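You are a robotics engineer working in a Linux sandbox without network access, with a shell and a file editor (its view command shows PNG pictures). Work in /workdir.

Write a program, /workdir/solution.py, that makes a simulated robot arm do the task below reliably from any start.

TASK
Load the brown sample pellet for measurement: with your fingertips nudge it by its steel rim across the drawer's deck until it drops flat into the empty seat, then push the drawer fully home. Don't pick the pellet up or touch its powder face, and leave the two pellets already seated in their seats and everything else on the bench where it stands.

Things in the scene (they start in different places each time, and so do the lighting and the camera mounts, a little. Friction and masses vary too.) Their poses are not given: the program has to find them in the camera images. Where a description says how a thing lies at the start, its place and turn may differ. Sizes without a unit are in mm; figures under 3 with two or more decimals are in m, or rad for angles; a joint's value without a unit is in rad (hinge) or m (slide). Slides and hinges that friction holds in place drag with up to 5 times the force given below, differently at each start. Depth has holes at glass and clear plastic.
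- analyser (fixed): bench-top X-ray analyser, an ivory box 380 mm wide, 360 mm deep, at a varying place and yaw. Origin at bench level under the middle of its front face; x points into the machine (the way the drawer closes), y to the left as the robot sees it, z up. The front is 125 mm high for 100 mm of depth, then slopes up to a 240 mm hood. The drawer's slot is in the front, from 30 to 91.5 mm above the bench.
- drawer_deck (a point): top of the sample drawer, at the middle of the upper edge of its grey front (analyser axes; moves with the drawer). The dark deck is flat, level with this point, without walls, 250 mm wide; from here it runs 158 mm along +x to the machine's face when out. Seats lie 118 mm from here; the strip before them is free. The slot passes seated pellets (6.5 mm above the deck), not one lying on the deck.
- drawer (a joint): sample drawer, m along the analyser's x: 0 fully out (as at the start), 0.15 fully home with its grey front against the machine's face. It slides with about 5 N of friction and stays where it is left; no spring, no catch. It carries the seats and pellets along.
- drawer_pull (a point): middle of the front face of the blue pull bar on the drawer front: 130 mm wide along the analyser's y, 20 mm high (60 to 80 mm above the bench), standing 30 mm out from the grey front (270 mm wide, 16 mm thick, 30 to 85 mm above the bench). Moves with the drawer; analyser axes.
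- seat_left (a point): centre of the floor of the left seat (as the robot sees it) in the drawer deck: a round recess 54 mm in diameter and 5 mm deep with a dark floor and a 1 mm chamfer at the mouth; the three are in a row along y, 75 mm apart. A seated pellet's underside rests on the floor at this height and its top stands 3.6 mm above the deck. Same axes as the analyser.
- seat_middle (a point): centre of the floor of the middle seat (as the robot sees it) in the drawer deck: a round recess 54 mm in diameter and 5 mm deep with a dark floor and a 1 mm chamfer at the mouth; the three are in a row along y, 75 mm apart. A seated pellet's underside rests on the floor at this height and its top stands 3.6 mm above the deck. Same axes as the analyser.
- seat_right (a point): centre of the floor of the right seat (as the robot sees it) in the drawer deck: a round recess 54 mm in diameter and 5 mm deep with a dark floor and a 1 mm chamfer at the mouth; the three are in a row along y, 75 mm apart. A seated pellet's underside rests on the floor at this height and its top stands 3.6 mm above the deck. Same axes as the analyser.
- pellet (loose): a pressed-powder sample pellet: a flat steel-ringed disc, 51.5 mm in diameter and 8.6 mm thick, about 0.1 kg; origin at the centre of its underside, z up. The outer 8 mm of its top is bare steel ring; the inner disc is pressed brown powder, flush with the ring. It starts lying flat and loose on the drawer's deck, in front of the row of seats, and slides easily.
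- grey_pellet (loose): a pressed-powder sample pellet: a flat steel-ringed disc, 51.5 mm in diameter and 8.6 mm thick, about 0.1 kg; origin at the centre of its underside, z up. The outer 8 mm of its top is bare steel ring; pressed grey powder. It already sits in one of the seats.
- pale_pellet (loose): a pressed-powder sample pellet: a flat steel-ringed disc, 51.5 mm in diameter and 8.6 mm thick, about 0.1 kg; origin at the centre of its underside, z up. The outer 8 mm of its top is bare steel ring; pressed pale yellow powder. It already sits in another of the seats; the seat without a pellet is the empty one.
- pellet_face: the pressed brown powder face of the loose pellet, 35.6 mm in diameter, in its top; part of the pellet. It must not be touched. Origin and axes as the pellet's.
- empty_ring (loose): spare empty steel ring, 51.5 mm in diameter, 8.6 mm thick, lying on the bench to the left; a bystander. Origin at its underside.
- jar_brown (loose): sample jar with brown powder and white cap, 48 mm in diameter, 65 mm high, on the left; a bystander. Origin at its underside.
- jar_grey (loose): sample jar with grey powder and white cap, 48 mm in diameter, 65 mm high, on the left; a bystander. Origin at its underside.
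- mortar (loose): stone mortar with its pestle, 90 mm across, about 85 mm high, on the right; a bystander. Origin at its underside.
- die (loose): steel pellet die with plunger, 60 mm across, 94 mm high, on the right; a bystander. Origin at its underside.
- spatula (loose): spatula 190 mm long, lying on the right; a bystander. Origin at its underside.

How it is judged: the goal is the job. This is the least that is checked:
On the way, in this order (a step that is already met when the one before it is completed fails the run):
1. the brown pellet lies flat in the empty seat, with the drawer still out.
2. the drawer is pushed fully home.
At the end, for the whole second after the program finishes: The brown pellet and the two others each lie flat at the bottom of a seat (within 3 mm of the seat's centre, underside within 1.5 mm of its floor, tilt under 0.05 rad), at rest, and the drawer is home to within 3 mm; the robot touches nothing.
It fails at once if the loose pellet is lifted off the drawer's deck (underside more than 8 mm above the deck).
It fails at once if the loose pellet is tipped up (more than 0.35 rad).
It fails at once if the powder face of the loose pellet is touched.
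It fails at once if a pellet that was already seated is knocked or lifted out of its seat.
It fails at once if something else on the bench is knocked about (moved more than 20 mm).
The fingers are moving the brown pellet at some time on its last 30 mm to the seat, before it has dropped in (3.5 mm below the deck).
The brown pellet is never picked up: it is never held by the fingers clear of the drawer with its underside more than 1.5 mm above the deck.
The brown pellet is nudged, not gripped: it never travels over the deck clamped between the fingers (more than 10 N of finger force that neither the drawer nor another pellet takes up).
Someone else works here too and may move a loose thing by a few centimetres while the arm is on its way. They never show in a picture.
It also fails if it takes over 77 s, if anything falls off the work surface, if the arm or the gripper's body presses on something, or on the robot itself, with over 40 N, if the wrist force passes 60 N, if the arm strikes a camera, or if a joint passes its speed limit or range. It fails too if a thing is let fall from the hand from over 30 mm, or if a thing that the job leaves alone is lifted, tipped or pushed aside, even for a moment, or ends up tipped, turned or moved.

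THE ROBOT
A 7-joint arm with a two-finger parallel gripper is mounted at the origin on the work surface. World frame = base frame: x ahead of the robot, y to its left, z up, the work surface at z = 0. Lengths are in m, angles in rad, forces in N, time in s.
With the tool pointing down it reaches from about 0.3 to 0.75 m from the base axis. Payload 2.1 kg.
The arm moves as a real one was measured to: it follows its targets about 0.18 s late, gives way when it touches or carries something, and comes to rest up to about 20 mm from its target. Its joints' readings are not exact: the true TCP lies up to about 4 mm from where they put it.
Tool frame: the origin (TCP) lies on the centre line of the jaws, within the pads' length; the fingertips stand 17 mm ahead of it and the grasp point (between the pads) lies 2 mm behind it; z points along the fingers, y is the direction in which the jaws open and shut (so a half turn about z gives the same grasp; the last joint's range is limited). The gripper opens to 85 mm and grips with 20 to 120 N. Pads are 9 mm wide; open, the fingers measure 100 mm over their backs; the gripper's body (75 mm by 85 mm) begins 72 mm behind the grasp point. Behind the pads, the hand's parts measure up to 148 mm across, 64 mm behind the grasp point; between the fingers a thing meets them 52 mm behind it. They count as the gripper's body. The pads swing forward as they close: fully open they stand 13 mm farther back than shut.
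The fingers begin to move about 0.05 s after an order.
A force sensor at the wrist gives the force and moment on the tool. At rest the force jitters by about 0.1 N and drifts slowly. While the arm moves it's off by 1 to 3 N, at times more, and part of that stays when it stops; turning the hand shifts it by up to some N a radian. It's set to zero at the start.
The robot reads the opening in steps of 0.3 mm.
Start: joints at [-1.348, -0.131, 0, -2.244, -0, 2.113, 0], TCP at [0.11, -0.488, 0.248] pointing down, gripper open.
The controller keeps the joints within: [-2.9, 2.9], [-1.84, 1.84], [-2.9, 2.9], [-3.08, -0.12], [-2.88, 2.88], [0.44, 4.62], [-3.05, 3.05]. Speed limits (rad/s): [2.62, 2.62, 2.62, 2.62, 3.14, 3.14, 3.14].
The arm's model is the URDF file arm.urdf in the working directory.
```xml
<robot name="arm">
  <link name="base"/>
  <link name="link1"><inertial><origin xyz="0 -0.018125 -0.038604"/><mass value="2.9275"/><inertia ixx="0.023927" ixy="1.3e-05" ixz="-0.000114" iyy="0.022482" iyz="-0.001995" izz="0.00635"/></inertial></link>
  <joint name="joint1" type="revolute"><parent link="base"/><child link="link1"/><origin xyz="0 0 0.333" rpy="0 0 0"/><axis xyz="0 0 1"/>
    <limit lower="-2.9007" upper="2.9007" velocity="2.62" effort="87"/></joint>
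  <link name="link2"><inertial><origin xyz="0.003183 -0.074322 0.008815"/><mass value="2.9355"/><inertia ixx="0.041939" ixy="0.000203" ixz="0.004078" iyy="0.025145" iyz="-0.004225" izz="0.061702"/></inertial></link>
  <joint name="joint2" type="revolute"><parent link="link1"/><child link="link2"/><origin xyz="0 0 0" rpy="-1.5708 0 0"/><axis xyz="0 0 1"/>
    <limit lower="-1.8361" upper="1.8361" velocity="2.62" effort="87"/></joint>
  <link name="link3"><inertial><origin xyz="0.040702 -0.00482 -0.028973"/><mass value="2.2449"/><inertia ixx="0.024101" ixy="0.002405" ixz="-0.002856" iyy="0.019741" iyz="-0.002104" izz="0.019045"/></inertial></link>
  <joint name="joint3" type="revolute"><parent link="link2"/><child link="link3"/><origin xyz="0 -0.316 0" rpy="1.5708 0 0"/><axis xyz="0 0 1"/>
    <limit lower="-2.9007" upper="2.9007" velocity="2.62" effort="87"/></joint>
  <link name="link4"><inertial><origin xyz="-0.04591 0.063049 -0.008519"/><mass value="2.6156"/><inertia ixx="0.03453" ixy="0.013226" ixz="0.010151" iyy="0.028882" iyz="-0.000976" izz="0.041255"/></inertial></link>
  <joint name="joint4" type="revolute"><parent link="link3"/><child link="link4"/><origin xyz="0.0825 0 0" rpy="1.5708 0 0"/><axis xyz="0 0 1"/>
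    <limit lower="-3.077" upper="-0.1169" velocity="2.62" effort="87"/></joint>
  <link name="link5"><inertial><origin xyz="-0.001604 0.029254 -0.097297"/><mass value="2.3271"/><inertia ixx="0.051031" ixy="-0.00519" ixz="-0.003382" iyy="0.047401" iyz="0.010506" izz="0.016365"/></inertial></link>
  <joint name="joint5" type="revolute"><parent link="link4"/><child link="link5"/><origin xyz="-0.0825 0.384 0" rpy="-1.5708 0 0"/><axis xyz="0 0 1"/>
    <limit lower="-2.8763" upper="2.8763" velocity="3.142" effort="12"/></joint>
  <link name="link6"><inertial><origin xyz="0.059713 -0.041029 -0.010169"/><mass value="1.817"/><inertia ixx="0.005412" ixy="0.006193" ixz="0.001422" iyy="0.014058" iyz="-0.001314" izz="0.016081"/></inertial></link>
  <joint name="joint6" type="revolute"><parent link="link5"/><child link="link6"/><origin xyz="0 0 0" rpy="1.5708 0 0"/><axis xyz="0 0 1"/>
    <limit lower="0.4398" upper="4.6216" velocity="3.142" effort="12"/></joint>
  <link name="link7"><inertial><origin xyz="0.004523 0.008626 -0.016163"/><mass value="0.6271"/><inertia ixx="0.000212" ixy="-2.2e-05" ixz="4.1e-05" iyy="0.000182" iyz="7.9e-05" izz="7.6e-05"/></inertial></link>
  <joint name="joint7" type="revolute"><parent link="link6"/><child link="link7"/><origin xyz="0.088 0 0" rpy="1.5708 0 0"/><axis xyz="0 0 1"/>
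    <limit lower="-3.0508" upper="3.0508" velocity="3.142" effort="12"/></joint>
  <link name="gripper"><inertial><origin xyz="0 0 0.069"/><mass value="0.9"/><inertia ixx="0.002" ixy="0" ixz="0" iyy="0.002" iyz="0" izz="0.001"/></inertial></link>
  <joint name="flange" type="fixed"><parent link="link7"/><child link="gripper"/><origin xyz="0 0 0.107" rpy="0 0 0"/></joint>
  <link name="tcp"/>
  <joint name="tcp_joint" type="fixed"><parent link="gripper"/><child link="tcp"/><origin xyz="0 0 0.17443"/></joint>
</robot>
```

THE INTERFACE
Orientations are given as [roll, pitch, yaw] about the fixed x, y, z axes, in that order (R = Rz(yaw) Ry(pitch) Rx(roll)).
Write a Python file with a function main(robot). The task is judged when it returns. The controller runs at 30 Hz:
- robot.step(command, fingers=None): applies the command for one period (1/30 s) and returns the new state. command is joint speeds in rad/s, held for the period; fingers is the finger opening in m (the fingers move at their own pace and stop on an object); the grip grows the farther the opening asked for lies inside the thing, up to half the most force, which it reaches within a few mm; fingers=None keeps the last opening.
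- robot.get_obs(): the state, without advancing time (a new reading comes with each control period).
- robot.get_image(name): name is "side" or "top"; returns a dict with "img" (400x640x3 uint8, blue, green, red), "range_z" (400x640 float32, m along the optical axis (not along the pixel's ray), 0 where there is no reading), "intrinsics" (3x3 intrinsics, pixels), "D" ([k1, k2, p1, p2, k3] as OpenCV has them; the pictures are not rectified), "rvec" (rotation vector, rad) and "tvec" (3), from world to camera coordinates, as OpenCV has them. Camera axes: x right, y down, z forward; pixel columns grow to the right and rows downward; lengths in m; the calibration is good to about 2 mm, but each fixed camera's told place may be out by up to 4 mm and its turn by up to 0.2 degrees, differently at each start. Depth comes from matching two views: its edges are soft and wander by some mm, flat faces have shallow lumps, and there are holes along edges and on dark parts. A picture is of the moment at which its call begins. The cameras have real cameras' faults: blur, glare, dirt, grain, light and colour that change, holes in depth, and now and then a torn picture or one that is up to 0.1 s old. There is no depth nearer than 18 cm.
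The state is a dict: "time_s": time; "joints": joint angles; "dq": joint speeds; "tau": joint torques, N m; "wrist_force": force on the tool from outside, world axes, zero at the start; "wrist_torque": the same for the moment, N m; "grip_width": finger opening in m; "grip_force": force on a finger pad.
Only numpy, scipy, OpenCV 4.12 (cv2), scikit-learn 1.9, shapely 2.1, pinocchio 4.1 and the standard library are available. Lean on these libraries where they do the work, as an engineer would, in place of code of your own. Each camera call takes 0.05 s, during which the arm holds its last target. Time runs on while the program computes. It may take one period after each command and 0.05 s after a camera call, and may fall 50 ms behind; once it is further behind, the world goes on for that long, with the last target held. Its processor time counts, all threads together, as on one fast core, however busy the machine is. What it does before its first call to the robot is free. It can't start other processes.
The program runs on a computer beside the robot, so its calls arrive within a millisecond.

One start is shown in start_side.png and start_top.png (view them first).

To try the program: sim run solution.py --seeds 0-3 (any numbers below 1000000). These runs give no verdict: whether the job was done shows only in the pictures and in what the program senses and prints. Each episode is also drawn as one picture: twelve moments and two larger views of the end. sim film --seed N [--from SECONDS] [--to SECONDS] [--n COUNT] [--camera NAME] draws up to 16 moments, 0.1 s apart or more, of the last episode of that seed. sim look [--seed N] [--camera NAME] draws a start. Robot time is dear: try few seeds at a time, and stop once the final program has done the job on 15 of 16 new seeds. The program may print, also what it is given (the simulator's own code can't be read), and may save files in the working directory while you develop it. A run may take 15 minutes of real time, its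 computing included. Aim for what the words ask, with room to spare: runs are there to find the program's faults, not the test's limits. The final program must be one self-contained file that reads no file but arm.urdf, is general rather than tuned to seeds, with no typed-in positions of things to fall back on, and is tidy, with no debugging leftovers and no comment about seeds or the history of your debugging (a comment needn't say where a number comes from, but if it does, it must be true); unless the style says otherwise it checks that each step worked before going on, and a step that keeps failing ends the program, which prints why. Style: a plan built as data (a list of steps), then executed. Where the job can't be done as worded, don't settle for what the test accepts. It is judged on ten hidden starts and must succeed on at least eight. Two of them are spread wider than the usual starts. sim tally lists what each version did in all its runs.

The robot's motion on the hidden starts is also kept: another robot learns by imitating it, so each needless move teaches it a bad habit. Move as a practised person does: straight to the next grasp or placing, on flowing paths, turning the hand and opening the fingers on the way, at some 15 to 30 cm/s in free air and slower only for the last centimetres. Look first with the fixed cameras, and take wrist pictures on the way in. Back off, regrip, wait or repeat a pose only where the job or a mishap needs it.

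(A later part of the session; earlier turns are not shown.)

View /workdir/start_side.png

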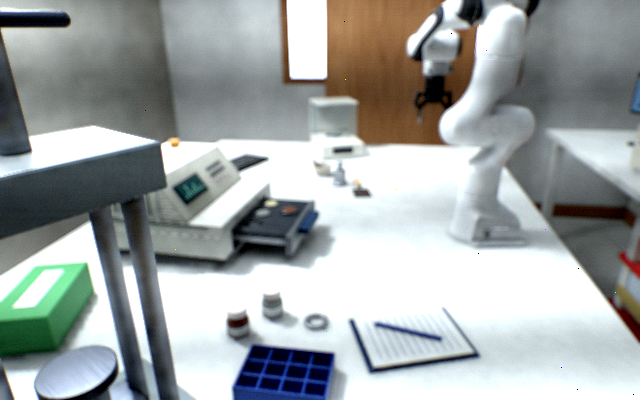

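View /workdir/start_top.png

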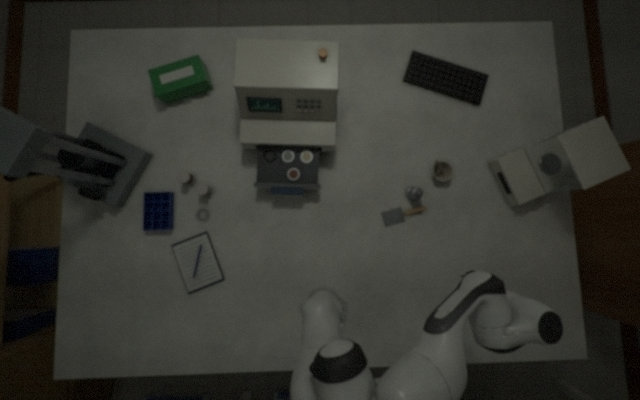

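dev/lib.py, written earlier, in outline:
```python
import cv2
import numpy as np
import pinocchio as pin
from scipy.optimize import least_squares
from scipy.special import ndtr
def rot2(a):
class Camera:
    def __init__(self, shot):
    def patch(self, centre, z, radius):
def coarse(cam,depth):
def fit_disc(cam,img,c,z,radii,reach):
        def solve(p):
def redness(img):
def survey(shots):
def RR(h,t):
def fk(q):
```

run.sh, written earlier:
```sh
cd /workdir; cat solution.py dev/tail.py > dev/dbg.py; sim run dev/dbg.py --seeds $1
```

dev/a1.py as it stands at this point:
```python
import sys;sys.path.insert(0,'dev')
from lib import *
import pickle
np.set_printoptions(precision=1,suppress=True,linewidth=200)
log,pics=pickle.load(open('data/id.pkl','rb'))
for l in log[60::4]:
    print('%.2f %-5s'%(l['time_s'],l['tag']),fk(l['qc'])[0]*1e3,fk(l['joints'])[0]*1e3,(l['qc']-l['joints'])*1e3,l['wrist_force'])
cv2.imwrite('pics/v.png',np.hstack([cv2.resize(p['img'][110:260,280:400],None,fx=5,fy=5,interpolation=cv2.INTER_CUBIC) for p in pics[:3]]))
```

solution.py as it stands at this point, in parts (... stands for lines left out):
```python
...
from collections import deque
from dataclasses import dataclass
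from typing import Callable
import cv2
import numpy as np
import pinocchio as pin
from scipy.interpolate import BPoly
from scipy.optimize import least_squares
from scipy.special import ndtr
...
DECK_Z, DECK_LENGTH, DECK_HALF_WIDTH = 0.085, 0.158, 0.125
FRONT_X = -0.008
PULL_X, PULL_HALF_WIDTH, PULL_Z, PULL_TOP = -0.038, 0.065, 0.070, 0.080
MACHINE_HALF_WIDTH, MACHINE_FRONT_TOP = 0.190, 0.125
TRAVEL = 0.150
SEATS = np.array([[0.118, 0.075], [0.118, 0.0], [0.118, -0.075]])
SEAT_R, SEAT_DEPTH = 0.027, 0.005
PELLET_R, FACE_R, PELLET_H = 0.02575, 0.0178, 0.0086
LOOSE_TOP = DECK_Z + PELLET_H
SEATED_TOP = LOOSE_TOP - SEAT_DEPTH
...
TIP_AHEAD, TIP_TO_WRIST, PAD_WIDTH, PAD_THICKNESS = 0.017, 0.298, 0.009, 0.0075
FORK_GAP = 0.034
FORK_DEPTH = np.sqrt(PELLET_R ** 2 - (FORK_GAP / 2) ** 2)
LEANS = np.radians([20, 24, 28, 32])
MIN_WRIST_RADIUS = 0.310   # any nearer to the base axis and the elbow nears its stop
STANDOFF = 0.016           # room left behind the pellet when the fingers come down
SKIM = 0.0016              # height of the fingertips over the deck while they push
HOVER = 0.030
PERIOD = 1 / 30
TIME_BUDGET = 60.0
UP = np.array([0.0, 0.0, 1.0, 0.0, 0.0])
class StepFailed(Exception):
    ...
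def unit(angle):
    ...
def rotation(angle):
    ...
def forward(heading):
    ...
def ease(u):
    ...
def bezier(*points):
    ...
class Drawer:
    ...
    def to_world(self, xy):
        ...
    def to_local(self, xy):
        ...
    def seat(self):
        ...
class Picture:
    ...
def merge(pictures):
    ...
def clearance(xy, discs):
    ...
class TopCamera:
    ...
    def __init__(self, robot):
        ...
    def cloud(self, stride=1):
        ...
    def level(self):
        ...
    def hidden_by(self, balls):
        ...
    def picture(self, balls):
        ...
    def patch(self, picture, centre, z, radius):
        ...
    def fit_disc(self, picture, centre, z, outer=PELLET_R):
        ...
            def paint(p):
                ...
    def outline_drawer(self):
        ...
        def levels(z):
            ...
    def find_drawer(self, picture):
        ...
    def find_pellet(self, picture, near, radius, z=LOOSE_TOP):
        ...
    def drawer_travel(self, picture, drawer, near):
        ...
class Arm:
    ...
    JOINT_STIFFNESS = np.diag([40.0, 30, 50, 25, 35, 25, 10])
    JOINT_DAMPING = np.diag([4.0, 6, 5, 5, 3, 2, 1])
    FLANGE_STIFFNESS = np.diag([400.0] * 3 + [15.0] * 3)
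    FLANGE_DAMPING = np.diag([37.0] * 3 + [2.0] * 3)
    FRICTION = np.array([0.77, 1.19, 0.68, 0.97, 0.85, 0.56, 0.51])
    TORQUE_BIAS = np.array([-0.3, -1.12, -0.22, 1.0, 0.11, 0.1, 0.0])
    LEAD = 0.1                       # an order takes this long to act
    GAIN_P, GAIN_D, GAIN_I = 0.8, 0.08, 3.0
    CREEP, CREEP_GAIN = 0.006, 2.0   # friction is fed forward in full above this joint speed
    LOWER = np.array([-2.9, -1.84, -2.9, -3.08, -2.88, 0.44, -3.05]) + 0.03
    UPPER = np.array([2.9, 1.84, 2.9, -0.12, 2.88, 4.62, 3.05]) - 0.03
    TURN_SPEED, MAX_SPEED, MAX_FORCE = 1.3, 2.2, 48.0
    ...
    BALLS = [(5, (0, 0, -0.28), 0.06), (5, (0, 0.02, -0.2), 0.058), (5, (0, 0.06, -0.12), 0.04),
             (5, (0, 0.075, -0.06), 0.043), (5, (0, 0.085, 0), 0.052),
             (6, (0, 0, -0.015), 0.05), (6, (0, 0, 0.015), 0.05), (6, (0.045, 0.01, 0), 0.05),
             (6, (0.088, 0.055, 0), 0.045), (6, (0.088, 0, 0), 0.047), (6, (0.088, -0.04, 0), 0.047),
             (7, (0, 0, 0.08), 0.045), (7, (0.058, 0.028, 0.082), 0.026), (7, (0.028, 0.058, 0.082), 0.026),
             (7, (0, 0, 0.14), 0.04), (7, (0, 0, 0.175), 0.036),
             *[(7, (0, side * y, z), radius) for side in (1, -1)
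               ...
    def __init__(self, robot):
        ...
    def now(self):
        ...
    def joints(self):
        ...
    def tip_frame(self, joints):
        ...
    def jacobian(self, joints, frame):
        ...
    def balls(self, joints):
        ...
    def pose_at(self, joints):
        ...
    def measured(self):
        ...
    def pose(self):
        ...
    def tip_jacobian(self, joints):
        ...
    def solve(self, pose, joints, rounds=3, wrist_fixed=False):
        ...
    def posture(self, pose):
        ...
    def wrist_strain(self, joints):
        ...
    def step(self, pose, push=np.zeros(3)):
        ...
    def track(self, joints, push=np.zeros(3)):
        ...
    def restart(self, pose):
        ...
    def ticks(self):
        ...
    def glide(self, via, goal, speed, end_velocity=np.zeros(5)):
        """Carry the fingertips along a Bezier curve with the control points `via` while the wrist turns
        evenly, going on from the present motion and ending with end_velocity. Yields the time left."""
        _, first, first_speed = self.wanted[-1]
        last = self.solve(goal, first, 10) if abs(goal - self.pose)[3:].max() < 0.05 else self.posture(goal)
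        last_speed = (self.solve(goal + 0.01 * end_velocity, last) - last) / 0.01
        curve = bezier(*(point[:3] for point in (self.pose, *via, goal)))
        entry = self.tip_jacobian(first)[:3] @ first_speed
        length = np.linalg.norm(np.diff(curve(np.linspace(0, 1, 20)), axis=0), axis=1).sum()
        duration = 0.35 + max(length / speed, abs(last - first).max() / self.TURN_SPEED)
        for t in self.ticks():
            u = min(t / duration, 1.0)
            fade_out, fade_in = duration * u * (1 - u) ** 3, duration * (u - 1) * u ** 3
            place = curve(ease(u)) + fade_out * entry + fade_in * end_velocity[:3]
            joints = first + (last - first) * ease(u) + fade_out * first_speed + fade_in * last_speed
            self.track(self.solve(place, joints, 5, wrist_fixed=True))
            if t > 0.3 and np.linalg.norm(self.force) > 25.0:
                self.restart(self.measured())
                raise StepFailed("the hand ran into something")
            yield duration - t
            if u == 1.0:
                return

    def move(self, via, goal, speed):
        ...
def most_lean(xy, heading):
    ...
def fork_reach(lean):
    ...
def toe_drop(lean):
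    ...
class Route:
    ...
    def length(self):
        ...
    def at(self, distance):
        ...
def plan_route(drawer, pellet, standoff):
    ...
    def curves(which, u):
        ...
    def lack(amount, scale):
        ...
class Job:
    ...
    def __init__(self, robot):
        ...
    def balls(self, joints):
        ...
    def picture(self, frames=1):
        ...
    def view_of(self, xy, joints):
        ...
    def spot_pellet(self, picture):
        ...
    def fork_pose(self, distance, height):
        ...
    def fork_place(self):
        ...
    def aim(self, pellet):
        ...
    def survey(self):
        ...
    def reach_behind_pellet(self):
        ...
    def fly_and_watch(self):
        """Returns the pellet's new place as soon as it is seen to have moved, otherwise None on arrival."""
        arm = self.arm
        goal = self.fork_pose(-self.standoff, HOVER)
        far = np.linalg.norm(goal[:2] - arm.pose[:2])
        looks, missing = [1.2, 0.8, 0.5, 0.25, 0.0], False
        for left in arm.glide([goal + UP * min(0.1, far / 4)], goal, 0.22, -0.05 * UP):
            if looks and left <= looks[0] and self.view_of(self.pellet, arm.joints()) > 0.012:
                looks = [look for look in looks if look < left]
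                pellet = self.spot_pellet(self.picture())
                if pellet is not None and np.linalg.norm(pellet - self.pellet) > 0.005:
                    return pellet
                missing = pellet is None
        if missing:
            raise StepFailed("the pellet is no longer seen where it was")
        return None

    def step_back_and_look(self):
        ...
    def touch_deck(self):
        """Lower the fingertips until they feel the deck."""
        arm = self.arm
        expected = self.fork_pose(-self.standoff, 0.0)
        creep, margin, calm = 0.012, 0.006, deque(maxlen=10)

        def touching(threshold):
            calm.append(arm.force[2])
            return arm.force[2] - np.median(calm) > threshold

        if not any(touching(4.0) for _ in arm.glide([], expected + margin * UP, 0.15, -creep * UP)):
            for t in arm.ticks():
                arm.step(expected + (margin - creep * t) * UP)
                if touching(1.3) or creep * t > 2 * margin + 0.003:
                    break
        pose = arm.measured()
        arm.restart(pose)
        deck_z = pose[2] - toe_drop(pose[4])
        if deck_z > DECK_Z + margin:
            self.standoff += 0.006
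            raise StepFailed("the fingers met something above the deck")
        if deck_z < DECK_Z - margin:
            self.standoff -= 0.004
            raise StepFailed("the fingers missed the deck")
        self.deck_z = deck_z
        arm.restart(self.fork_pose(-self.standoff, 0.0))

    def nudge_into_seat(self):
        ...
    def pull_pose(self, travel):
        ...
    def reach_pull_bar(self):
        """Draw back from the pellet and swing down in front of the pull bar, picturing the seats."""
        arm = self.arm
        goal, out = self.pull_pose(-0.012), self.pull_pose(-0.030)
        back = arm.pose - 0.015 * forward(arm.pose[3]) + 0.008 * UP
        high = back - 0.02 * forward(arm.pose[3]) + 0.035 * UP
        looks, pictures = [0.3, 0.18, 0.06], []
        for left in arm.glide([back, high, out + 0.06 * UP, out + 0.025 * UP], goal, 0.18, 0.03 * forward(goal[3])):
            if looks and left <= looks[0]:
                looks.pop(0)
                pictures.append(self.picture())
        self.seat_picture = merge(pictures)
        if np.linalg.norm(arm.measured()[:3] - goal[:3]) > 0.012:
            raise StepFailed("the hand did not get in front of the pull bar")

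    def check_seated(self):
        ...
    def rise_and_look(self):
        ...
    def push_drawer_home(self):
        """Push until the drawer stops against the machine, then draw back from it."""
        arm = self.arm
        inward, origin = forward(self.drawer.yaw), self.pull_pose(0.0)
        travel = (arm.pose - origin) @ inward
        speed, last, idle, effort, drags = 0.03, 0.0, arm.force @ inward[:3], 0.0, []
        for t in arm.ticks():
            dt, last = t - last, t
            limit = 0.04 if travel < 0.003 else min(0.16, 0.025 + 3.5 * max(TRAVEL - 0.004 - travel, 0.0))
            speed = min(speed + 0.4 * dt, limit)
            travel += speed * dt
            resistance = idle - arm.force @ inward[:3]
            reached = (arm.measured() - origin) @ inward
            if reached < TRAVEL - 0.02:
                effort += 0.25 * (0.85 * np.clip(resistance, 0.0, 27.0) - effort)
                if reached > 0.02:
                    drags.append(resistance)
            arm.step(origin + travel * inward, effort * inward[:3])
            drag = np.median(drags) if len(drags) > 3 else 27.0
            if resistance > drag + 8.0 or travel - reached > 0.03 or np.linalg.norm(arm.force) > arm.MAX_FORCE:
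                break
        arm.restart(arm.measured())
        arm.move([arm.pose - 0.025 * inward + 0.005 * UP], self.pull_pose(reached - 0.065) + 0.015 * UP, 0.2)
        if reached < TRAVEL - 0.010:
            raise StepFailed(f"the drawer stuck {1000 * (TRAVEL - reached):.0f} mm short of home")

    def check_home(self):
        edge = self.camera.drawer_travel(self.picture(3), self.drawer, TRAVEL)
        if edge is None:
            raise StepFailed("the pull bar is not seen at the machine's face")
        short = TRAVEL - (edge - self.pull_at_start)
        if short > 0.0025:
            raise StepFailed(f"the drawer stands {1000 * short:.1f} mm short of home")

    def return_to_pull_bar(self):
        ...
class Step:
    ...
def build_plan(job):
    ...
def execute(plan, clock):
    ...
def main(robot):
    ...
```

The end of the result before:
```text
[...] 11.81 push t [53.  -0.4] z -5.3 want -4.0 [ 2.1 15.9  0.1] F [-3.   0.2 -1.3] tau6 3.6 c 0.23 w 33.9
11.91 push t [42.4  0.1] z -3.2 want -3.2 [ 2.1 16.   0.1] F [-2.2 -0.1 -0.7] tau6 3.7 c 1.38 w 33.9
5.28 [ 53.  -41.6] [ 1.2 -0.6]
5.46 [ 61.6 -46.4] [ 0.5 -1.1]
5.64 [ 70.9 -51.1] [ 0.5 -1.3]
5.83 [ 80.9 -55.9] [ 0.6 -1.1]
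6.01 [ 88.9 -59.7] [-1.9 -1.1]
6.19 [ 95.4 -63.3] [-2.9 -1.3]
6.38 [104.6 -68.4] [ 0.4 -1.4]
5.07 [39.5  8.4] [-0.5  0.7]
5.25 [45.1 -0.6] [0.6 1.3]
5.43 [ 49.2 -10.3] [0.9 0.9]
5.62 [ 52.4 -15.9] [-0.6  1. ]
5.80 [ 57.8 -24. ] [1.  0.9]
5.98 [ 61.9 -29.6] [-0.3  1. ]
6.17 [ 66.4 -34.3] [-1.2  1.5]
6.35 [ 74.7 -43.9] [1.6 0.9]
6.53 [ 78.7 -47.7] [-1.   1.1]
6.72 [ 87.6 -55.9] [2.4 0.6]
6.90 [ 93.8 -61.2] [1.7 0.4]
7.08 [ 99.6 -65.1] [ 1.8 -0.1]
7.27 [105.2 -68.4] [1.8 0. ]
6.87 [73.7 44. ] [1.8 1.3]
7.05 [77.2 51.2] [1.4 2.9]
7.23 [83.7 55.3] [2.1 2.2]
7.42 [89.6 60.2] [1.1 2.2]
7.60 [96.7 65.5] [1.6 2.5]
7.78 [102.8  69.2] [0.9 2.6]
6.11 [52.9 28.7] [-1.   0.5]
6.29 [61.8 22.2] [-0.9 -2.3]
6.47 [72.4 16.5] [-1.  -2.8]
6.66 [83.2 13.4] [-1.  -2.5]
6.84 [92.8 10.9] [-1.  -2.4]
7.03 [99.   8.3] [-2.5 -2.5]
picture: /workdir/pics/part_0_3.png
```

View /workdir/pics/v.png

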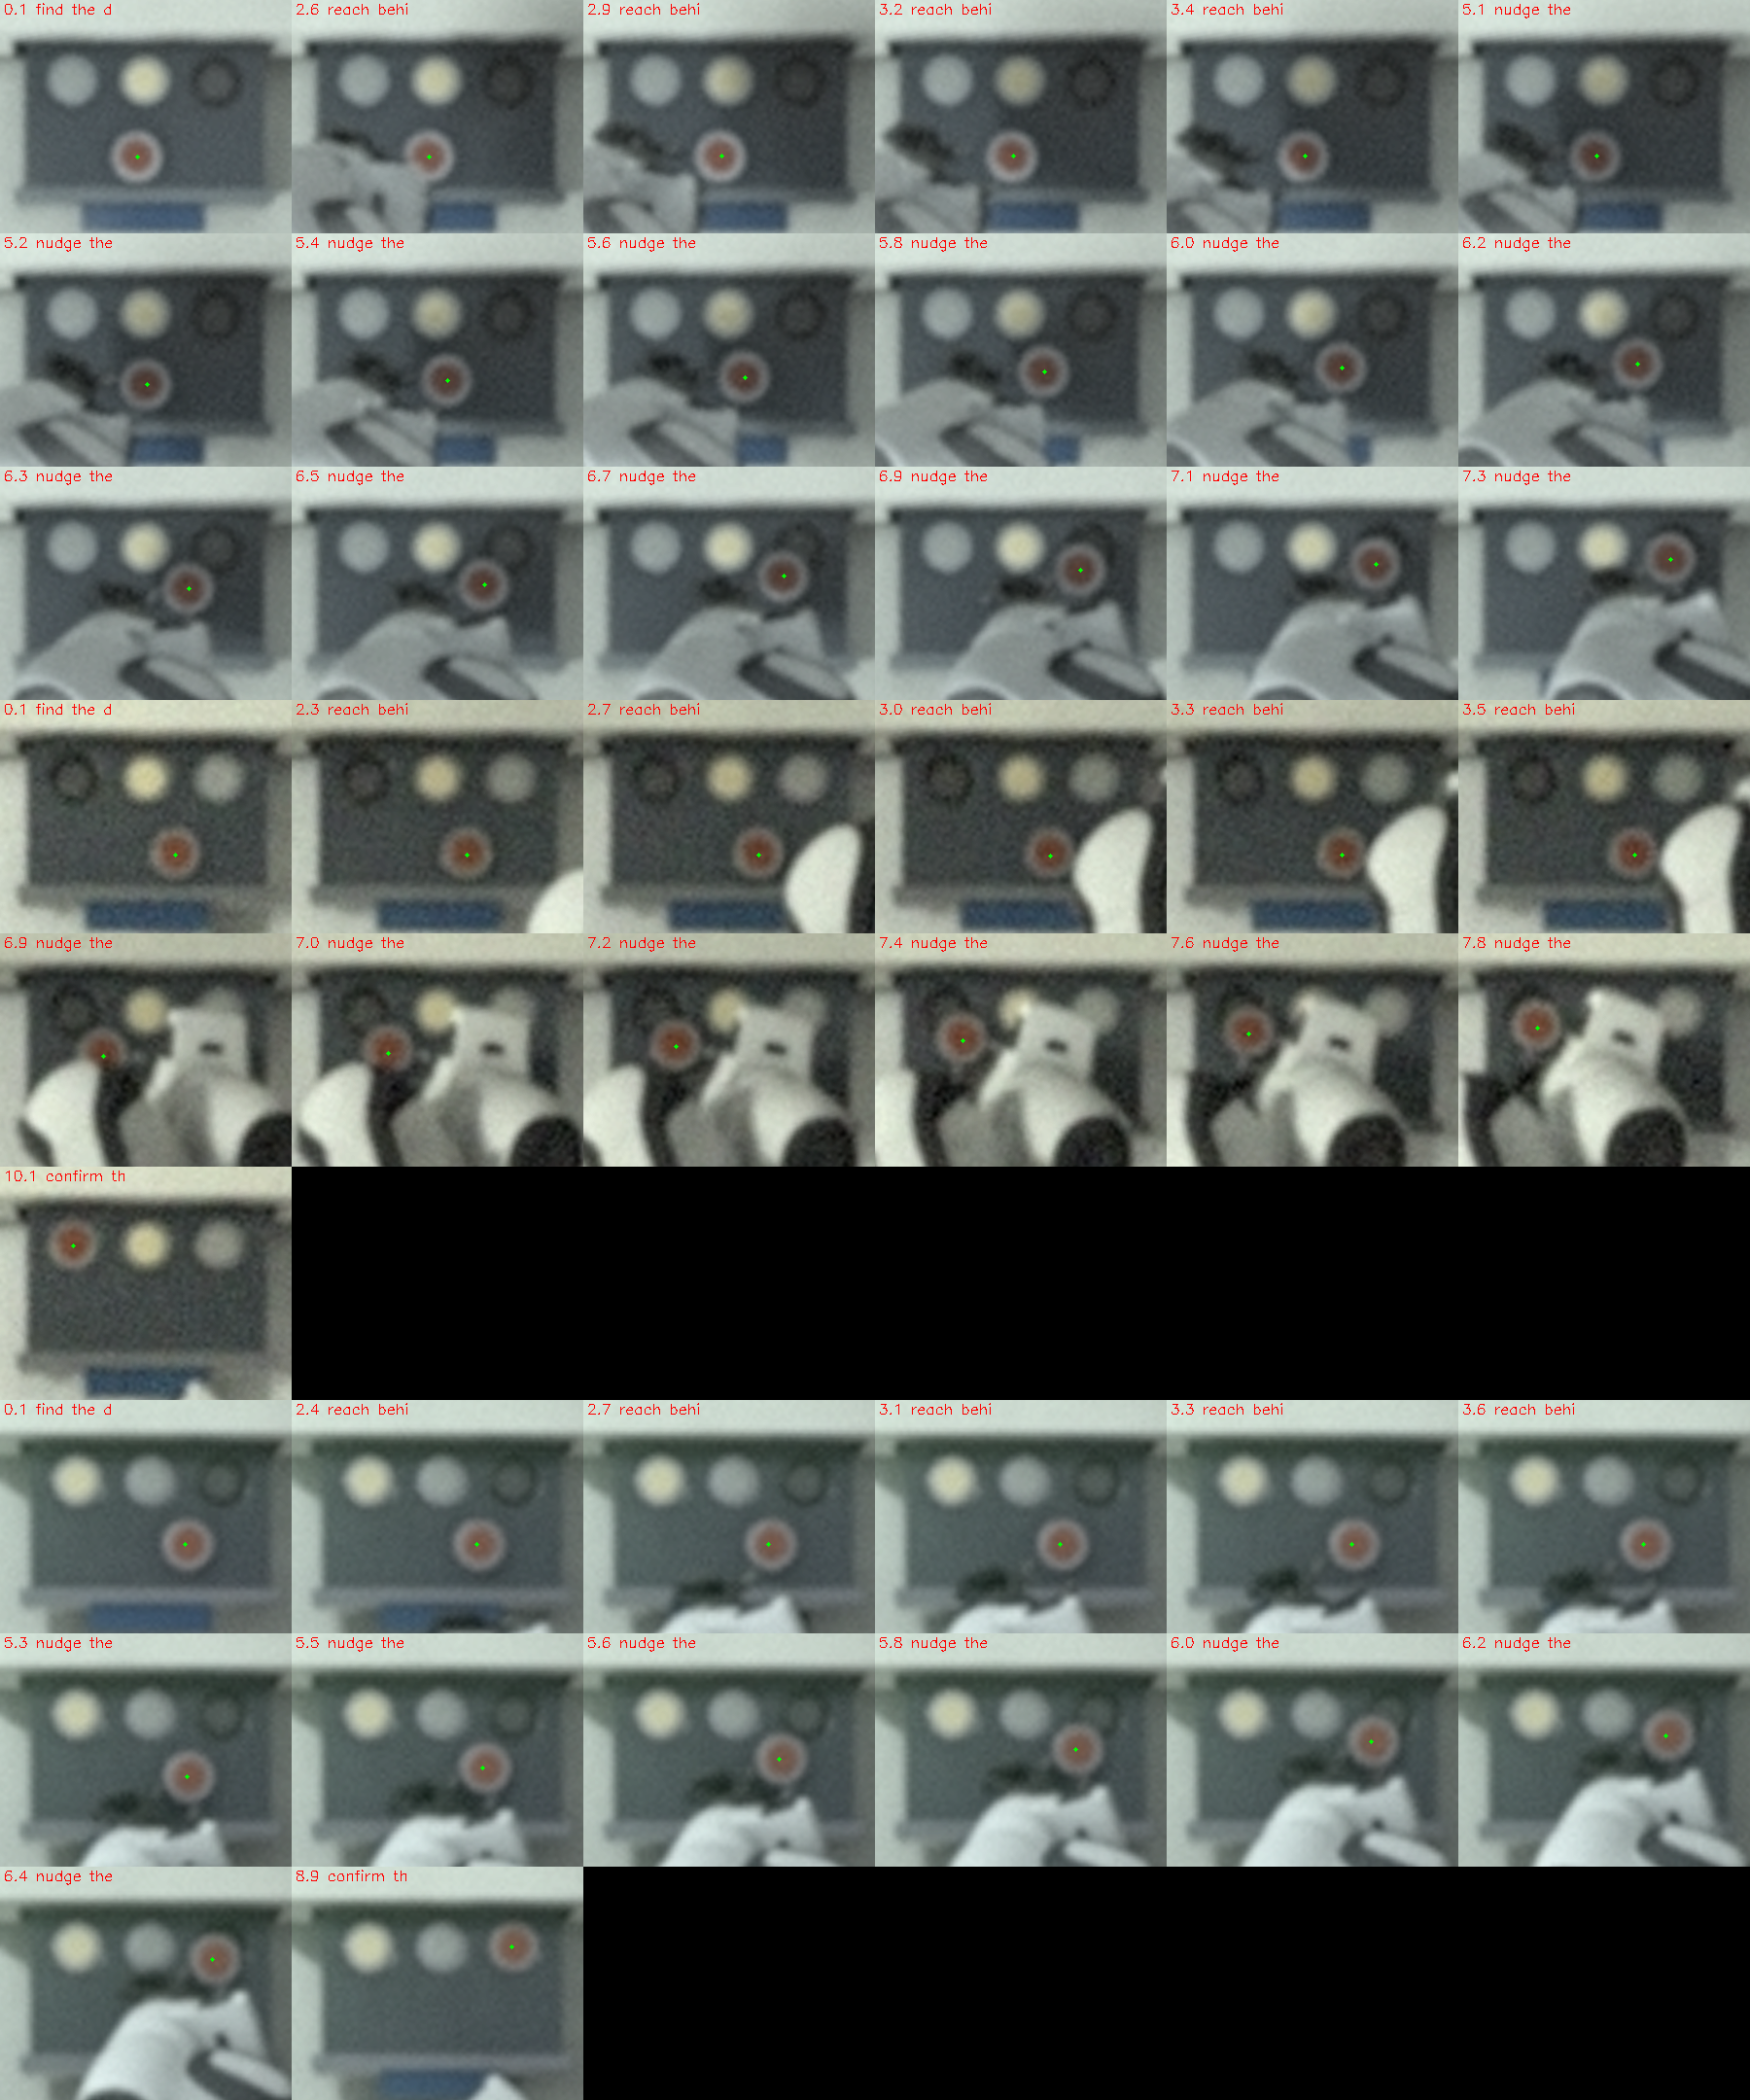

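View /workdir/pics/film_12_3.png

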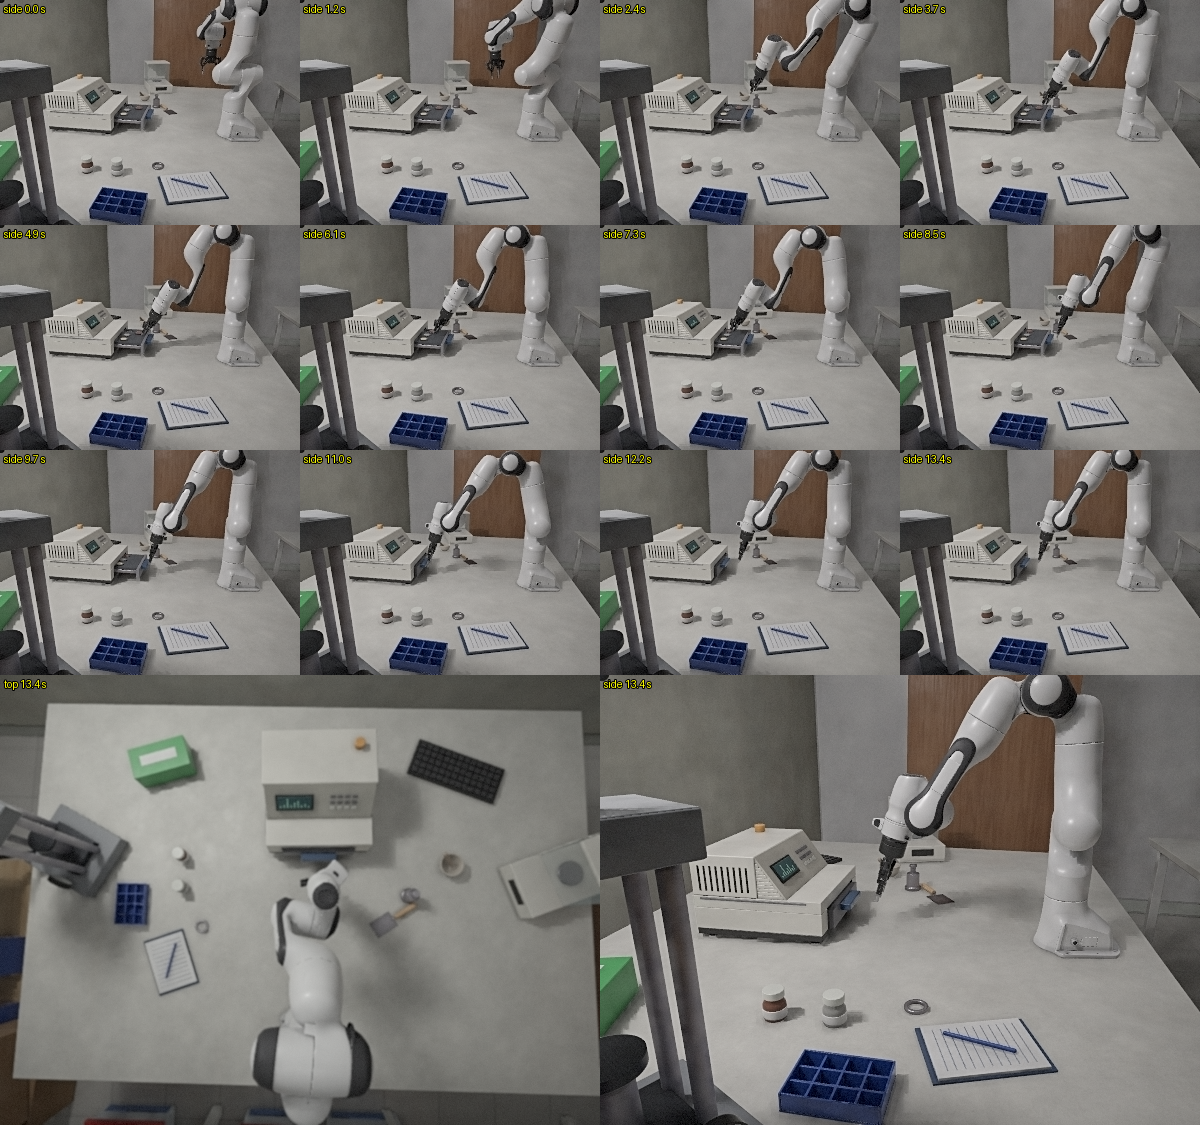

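```bash
cd /workdir; cat > dev/pl2.py <<'E'
import sys;sys.path.insert(0,'dev')
from lib import *
import pickle
ims=[]
for f in sys.argv[1:]:
    d=pickle.load(open(f,'rb'));L=d['log'];t=np.array([l['time_s'] for l in L]);T=max(14,t[-1])
    P=np.array([fk(l['joints'])[0] for l in L]);sp=np.r_[0,np.linalg.norm(np.diff(P,axis=0),axis=1)/np.diff(t)]
    for Y,lo,hi,nm in((np.c_[sp,P[:,2]],0,.45,'speed, z'),(np.array([l['dq'] for l in L]),-2,2,'dq'),(np.array([l['c'] for l in L]),-2.3,2.3,'cmd')):
        im=np.full((230,1500,3),255,'u1')
        for s in range(int(T)+1):cv2.line(im,(int(s/T*1500),0),(int(s/T*1500),230),(220,220,220))
        for k,c in zip(range(Y.shape[1]),[(0,0,255),(0,150,0),(150,150,150),(255,0,0),(0,150,255),(200,0,200),(0,0,0)]):
            cv2.polylines(im,[np.c_[t/T*1500,228-(Y[:,k]-lo)/(hi-lo)*226].astype('i4')],False,c,1,cv2.LINE_AA)
        cv2.putText(im,nm,(3,14),0,.5,(0,0,0));im[-1]=0;ims.append(im)
cv2.imwrite('pics/v.png',np.vstack(ims))
E
python3 dev/pl2.py data/run_41094809.pkl data/run_39585990.pkl
```

View /workdir/pics/v.png

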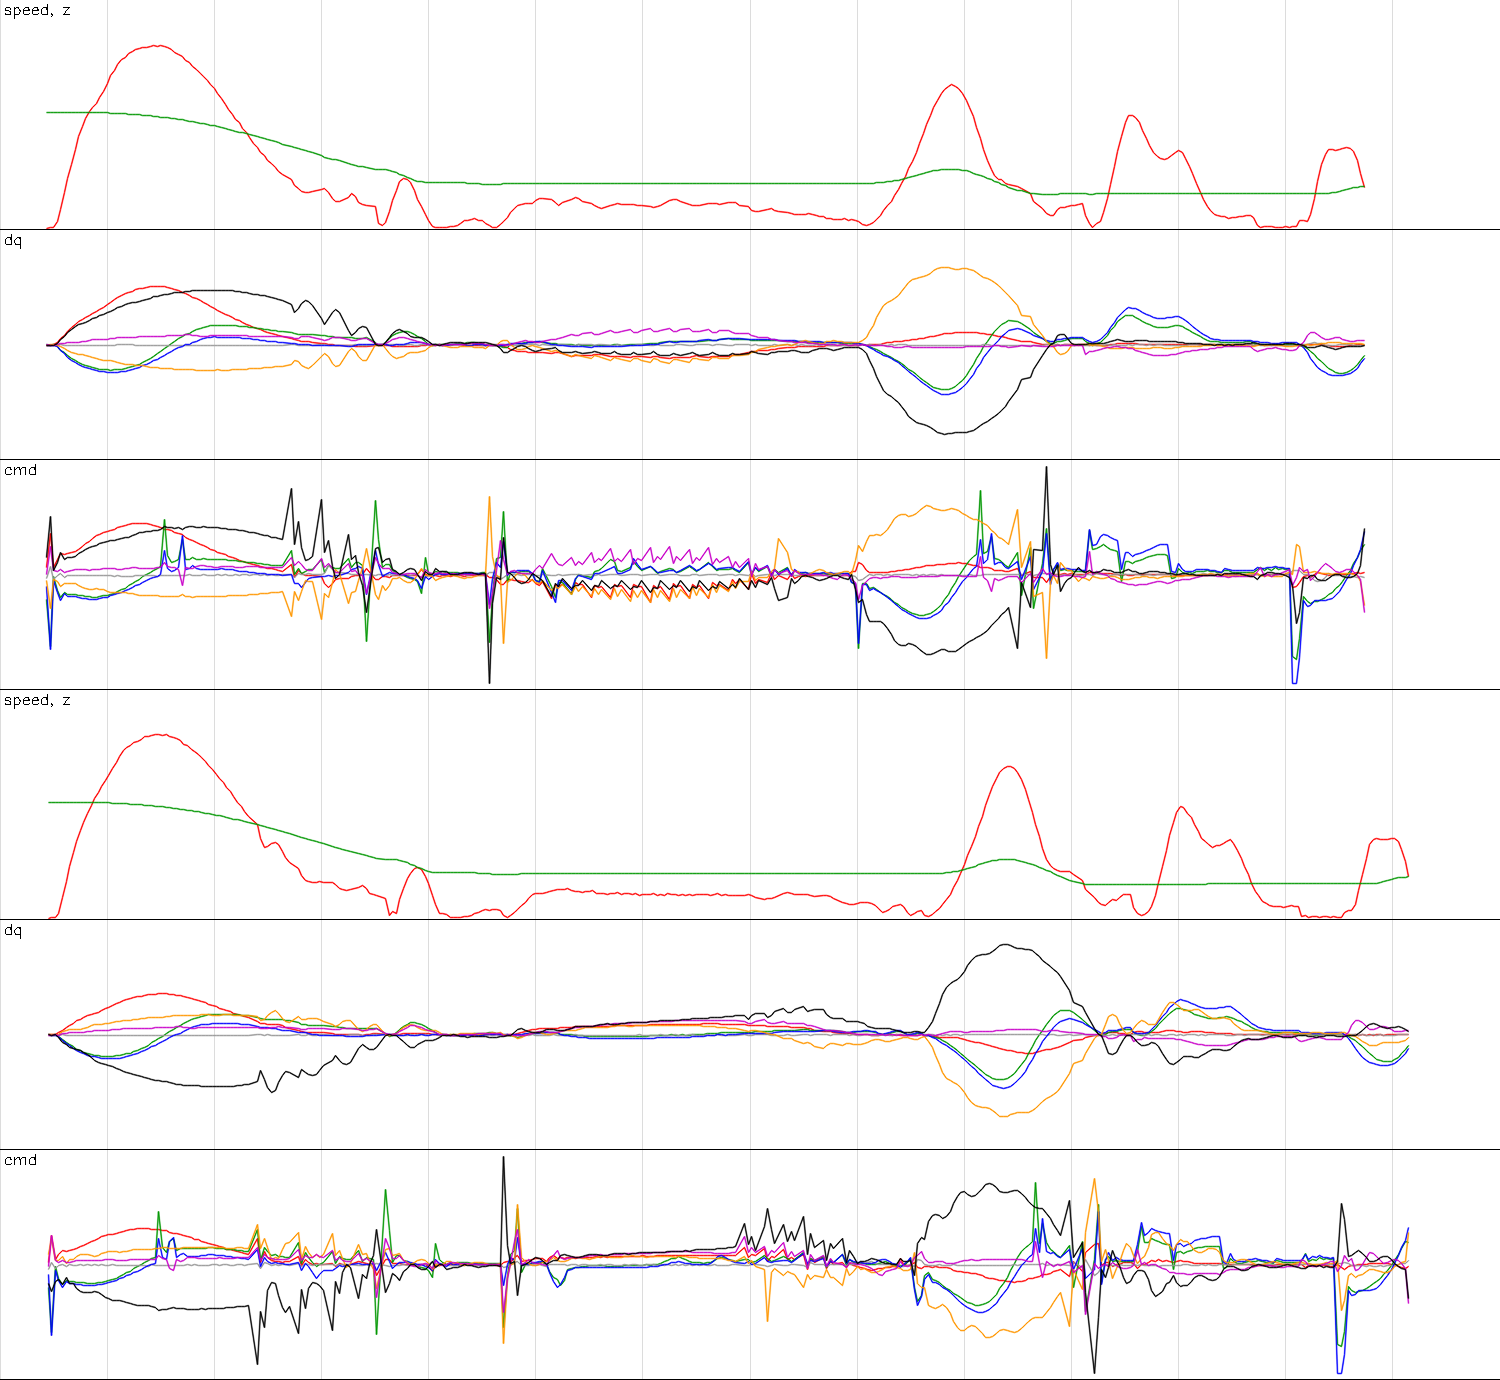

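```bash
cd /workdir; python3 - <<'E'
s=open('solution.py').read()
def rep(a,b,n=1):
    global s
    assert s.count(a)>=1,a
    s=s.replace(a,b)
def between(a,b,new):
    global s
    i=s.index(a);j=s.index(b,i);s=s[:i]+new+s[j:]
between("        length = np.linalg.norm(np.diff(curve","            self.track(self.solve(place",'''        samples = np.linspace(0, 1, 200)
        lengths = np.r_[0.0, np.linalg.norm(np.diff(curve(samples), axis=0), axis=1).cumsum()]
        duration = max(0.2 + lengths[-1] / speed, 0.3 + abs(last - first).max() / self.TURN_SPEED)
        for t in self.ticks():
            u = min(t / duration, 1.0)
            fade_out = duration * u * (1 - u) ** 3
            fade_in = duration * (u - 1) * u ** 3 + max(t - duration, 0.0)
            place = curve(np.interp(ease(u) * lengths[-1], lengths, samples))
            place += fade_out * entry + fade_in * end_velocity[:3]
            joints = first + (last - first) * ease(u) + fade_out * first_speed + fade_in * last_speed
''')
rep("looks, missing = [1.2, 0.8, 0.5, 0.25, 0.0], False","looks, missing = [1.0, 0.65, 0.35, 0.1], False")
rep("goal, 0.22, -0.05 * UP)","goal, 0.21, -0.06 * UP)")
rep("expected + margin * UP, 0.15,","expected + margin * UP, 0.08,")
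rep("looks, pictures = [0.3, 0.18, 0.06], []","looks, pictures = [0.42, 0.28, 0.14], []")
rep("resistance > drag + 8.0","resistance > drag + 7.0")
rep("short > 0.0025","short > 0.003")
rep("+ 0.015 * UP, 0.2)","+ 0.015 * UP, 0.15)")
open('solution.py','w').write(s)
E
cat > dev/ms.sh <<'E'
cd /workdir; OMP_NUM_THREADS=1 python3 dev/mock.py 120 > data/m.txt; grep -v '^ *[0-9]* *[0-9][0-9]\.' data/m.txt; python3 - <<'F'
import numpy as np
a=np.array([[float(x) for x in l.split()] for l in open('/workdir/data/m.txt') if len(l.split())==16 and '.' in l]);np.set_printoptions(precision=2,suppress=True,linewidth=200)
for p in(0,5,50,95,100):print('  ',' '.join('%6.2f'%v for v in np.percentile(a,p,axis=0)[1:]))
F
E
bash dev/ms.sh; sort -k9 -n data/m.txt | tail -3; bash dev/run.sh 5-10
```

```text
     lean   zmin   zmax    lat   over    bar     Fz   vfly  vpush  vback     t0     t2     t3     q4     q7
27 the arm hides the pellet from the camera
    20.00   0.15   1.59  -0.73   0.00  21.13   2.28   0.63   0.13   0.58   2.43   6.00   7.28  -3.07   0.58
    20.00   0.42   1.80  -0.55   0.12  21.76   2.60   0.71   0.17   0.64   2.67   6.34   7.69  -3.06   1.38
    32.00   1.05   2.14  -0.05   0.27  23.18   3.60   0.93   0.37   1.45   3.27   7.30   8.87  -2.96   1.93
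    32.00   1.26   2.51   0.36   0.49  24.57   4.63   1.67   0.91   1.68   4.00   8.95  10.58  -2.76   2.28
    32.00   1.33   2.72   0.97   0.89  25.64   4.96   2.28   1.36   1.73   4.27   9.28  11.20  -2.71   2.41
49  32.00   1.04   2.28  -0.08   0.26  23.96   3.09   2.18   0.29   1.55   3.60   7.05   8.43  -3.06   1.99
38  32.00   1.06   1.82  -0.07   0.32  22.59   3.86   2.25   0.23   1.67   3.53   7.53   9.48  -3.06   2.05
106  32.00   0.89   1.87   0.97   0.31  23.32   4.21   2.28   0.46   1.59   4.00   7.70   9.38  -3.07   2.01
seed 5: ran (13.96 s, 0.21 s of it while the program computed)
  peaks (forces smoothed over 0.04 s; joint_speed as a share of its limit): {'wrist_N': 22.15, 'joint_speed': 0.51}
  printed:
       edge -1.9
     0.41 find the drawe off [0. 0.] deck 85.0 pellet [49.1 -0.9] rel seat [-97.5 -31.7]
        [460.2  62. ] yaw -5 empty 0 [53.8 24.8] lean 28
     3.77 reach behind t off [0. 0.] deck 85.0 pellet [48.4 -1.2] rel seat [-98.2 -31.6]
     4.91 touch the deck off [0. 0.] deck 84.4 
     8.09 nudge the pell off [-3.3  1.1] deck 84.4 pellet [102.8  68.1] rel seat [-16.7   1.5]
     9.68 reach the pull off [-3.3  1.1] deck 84.4 
     9.68 confirm that t off [-3.3  1.1] deck 84.4 pellet [119.8  74.7] rel seat [ 1.4 -1.1]
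    12.51 push the drawe off [-3.3  1.1] deck 84.4 
       edge 148.0
    12.66 confirm that t off [-3.3  1.1] deck 84.4 
    data/run_25182510.pkl
seed 6: ran (13.07 s, 0.2 s of it while the program computed)
  peaks (forces smoothed over 0.04 s; joint_speed as a share of its limit): {'wrist_N': 23.2, 'joint_speed': 0.45}
  printed:
       edge -1.3
     0.40 find the drawe off [0. 0.] deck 85.0 pellet [50.6 28. ] rel seat [-80.9 -14.3]
        [501.  -16.9] yaw -3 empty 0 [32.2 22.2] lean 28
     3.73 reach behind t off [0. 0.] deck 85.0 pellet [50.7 28. ] rel seat [-80.8 -14.3]
     4.83 touch the deck off [0. 0.] deck 84.9 
     7.40 nudge the pell off [-5.7  3.6] deck 84.9 pellet [103.9  67.5] rel seat [-15.9  -0.9]
     8.78 reach the pull off [-5.7  3.6] deck 84.9 
     8.78 confirm that t off [-5.7  3.6] deck 84.9 pellet [119.2  75.8] rel seat [1.5 0.2]
    11.62 push the drawe off [-5.7  3.6] deck 84.9 
       edge 148.8
    11.77 confirm that t off [-5.7  3.6] deck 84.9 
    data/run_24018734.pkl
seed 7: ran (2.24 s, 0.44 s of it while the program computed)
  peaks (forces smoothed over 0.04 s; joint_speed as a share of its limit): {'wrist_N': 0.04, 'joint_speed': 0.0}
  printed:
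     0.35 find the drawe off [0. 0.] deck 85.0 
    Did not find the drawer and the pellet: the three seats were not found in a row. Trying again.
     0.65 find the drawe off [0. 0.] deck 85.0 
    Did not find the drawer and the pellet: the three seats were not found in a row. Trying again.
     0.94 find the drawe off [0. 0.] deck 85.0 
    py", line 240, in find_drawer
        raise StepFailed("the three seats were not found in a row")
    program.StepFailed: the three seats were not found in a row
    
    The above exception was the direct cause of the following exception:
    
    Traceback (most recent call last):
      File "/workdir/dev/dbg.py", line 869, in main
        try: execute(plan,job.arm.now)
             ~~~~~~~^^^^^^^^^^^^^^^^^^
      File "/workdir/dev/dbg.py", line 823, in execute
        raise StepFailed(f"could not {step.name}: {reason}") from reason
    program.StepFailed: could not find the drawer and the pellet: the three seats were not found in a row
    
    data/run_10042117.pkl
seed 8: ran (12.67 s, 0.21 s of it while the program computed)
  peaks (forces smoothed over 0.04 s; joint_speed as a share of its limit): {'wrist_N': 24.29, 'joint_speed': 0.34}
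  printed:
       edge -1.7
     0.41 find the drawe off [0. 0.] deck 85.0 pellet [ 51.6 -77.3] rel seat [-66.4  -0. ]
        [505.1  42.5] yaw 6 empty 2 [8.4 8.4] lean 28
     3.71 reach behind t off [0. 0.] deck 85.0 pellet [ 52.4 -76.2] rel seat [-65.6   1.1]
     4.78 touch the deck off [0. 0.] deck 85.5 
     6.97 nudge the pell off [-1.7  0. ] deck 85.5 pellet [101.9 -76. ] rel seat [-16.1  -0.4]
     8.36 reach the pull off [-1.7  0. ] deck 85.5 
     8.36 confirm that t off [-1.7  0. ] deck 85.5 pellet [118.9 -74.4] rel seat [1.  0.5]
    11.22 push the drawe off [-1.7  0. ] deck 85.5 
       edge 148.6
    11.38 confirm that t off [-1.7  0. ] deck 85.5 
    data/run_23088019.pkl
seed 9: ran (13.2 s, 0.2 s of it while the program computed)
  peaks (forces smoothed over 0.04 s; joint_speed as a share of its limit): {'wrist_N': 22.89, 'joint_speed': 0.29}
  printed:
       edge -1.5
     0.40 find the drawe off [0. 0.] deck 85.0 pellet [47.5 23.8] rel seat [-85.8 -15.1]
        [550.8 -38.4] yaw 6 empty 0 [42.2 32.2] lean 24
     3.82 reach behind t off [0. 0.] deck 85.0 pellet [46.6 24. ] rel seat [-86.5 -14.6]
     4.88 touch the deck off [0. 0.] deck 85.1 
     7.53 nudge the pell off [1.6 3.3] deck 85.1 pellet [100.8  64.3] rel seat [-20.1  -2.1]
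     8.92 reach the pull off [1.6 3.3] deck 85.1 
     8.92 confirm that t off [1.6 3.3] deck 85.1 pellet [119.3  75.4] rel seat [ 1.4 -0.2]
    11.75 push the drawe off [1.6 3.3] deck 85.1 
       edge 148.7
    11.90 confirm that t off [1.6 3.3] deck 85.1 
    data/run_30146150.pkl
seed 10: ran (13.55 s, 0.18 s of it while the program computed)
  peaks (forces smoothed over 0.04 s; joint_speed as a share of its limit): {'wrist_N': 24.19, 'joint_speed': 0.4}
  printed:
       edge -1.9
     0.38 find the drawe off [0. 0.] deck 85.0 pellet [ 32.4 -13.2] rel seat [-116.9  -38. ]
        [488.9 -61.4] yaw -8 empty 0 [38.5 19.5] lean 24
     3.32 reach behind t off [0. 0.] deck 85.0 pellet [ 32.2 -13.2] rel seat [-117.1  -37.9]
     4.42 touch the deck off [0. 0.] deck 84.7 
     7.85 nudge the pell off [-1.5 -3.2] deck 84.7 pellet [102.2  67.7] rel seat [-17.4   1. ]
     9.23 reach the pull off [-1.5 -3.2] deck 84.7 
     9.23 confirm that t off [-1.5 -3.2] deck 84.7 pellet [119.8  75.7] rel seat [ 2.  -0.2]
    12.10 push the drawe off [-1.5 -3.2] deck 84.7 
       edge 148.9
    12.25 confirm that t off [-1.5 -3.2] deck 84.7 
    data/run_43097705.pkl
seed 5 drawn, picture: /workdir/pics/film_18_5.png
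seed 6 drawn, picture: /workdir/pics/film_18_6.png
seed 8 drawn, picture: /workdir/pics/film_18_8.png
seed 9 drawn, picture: /workdir/pics/film_18_9.png
seed 10 drawn, picture: /workdir/pics/film_18_10.png
6 run
```

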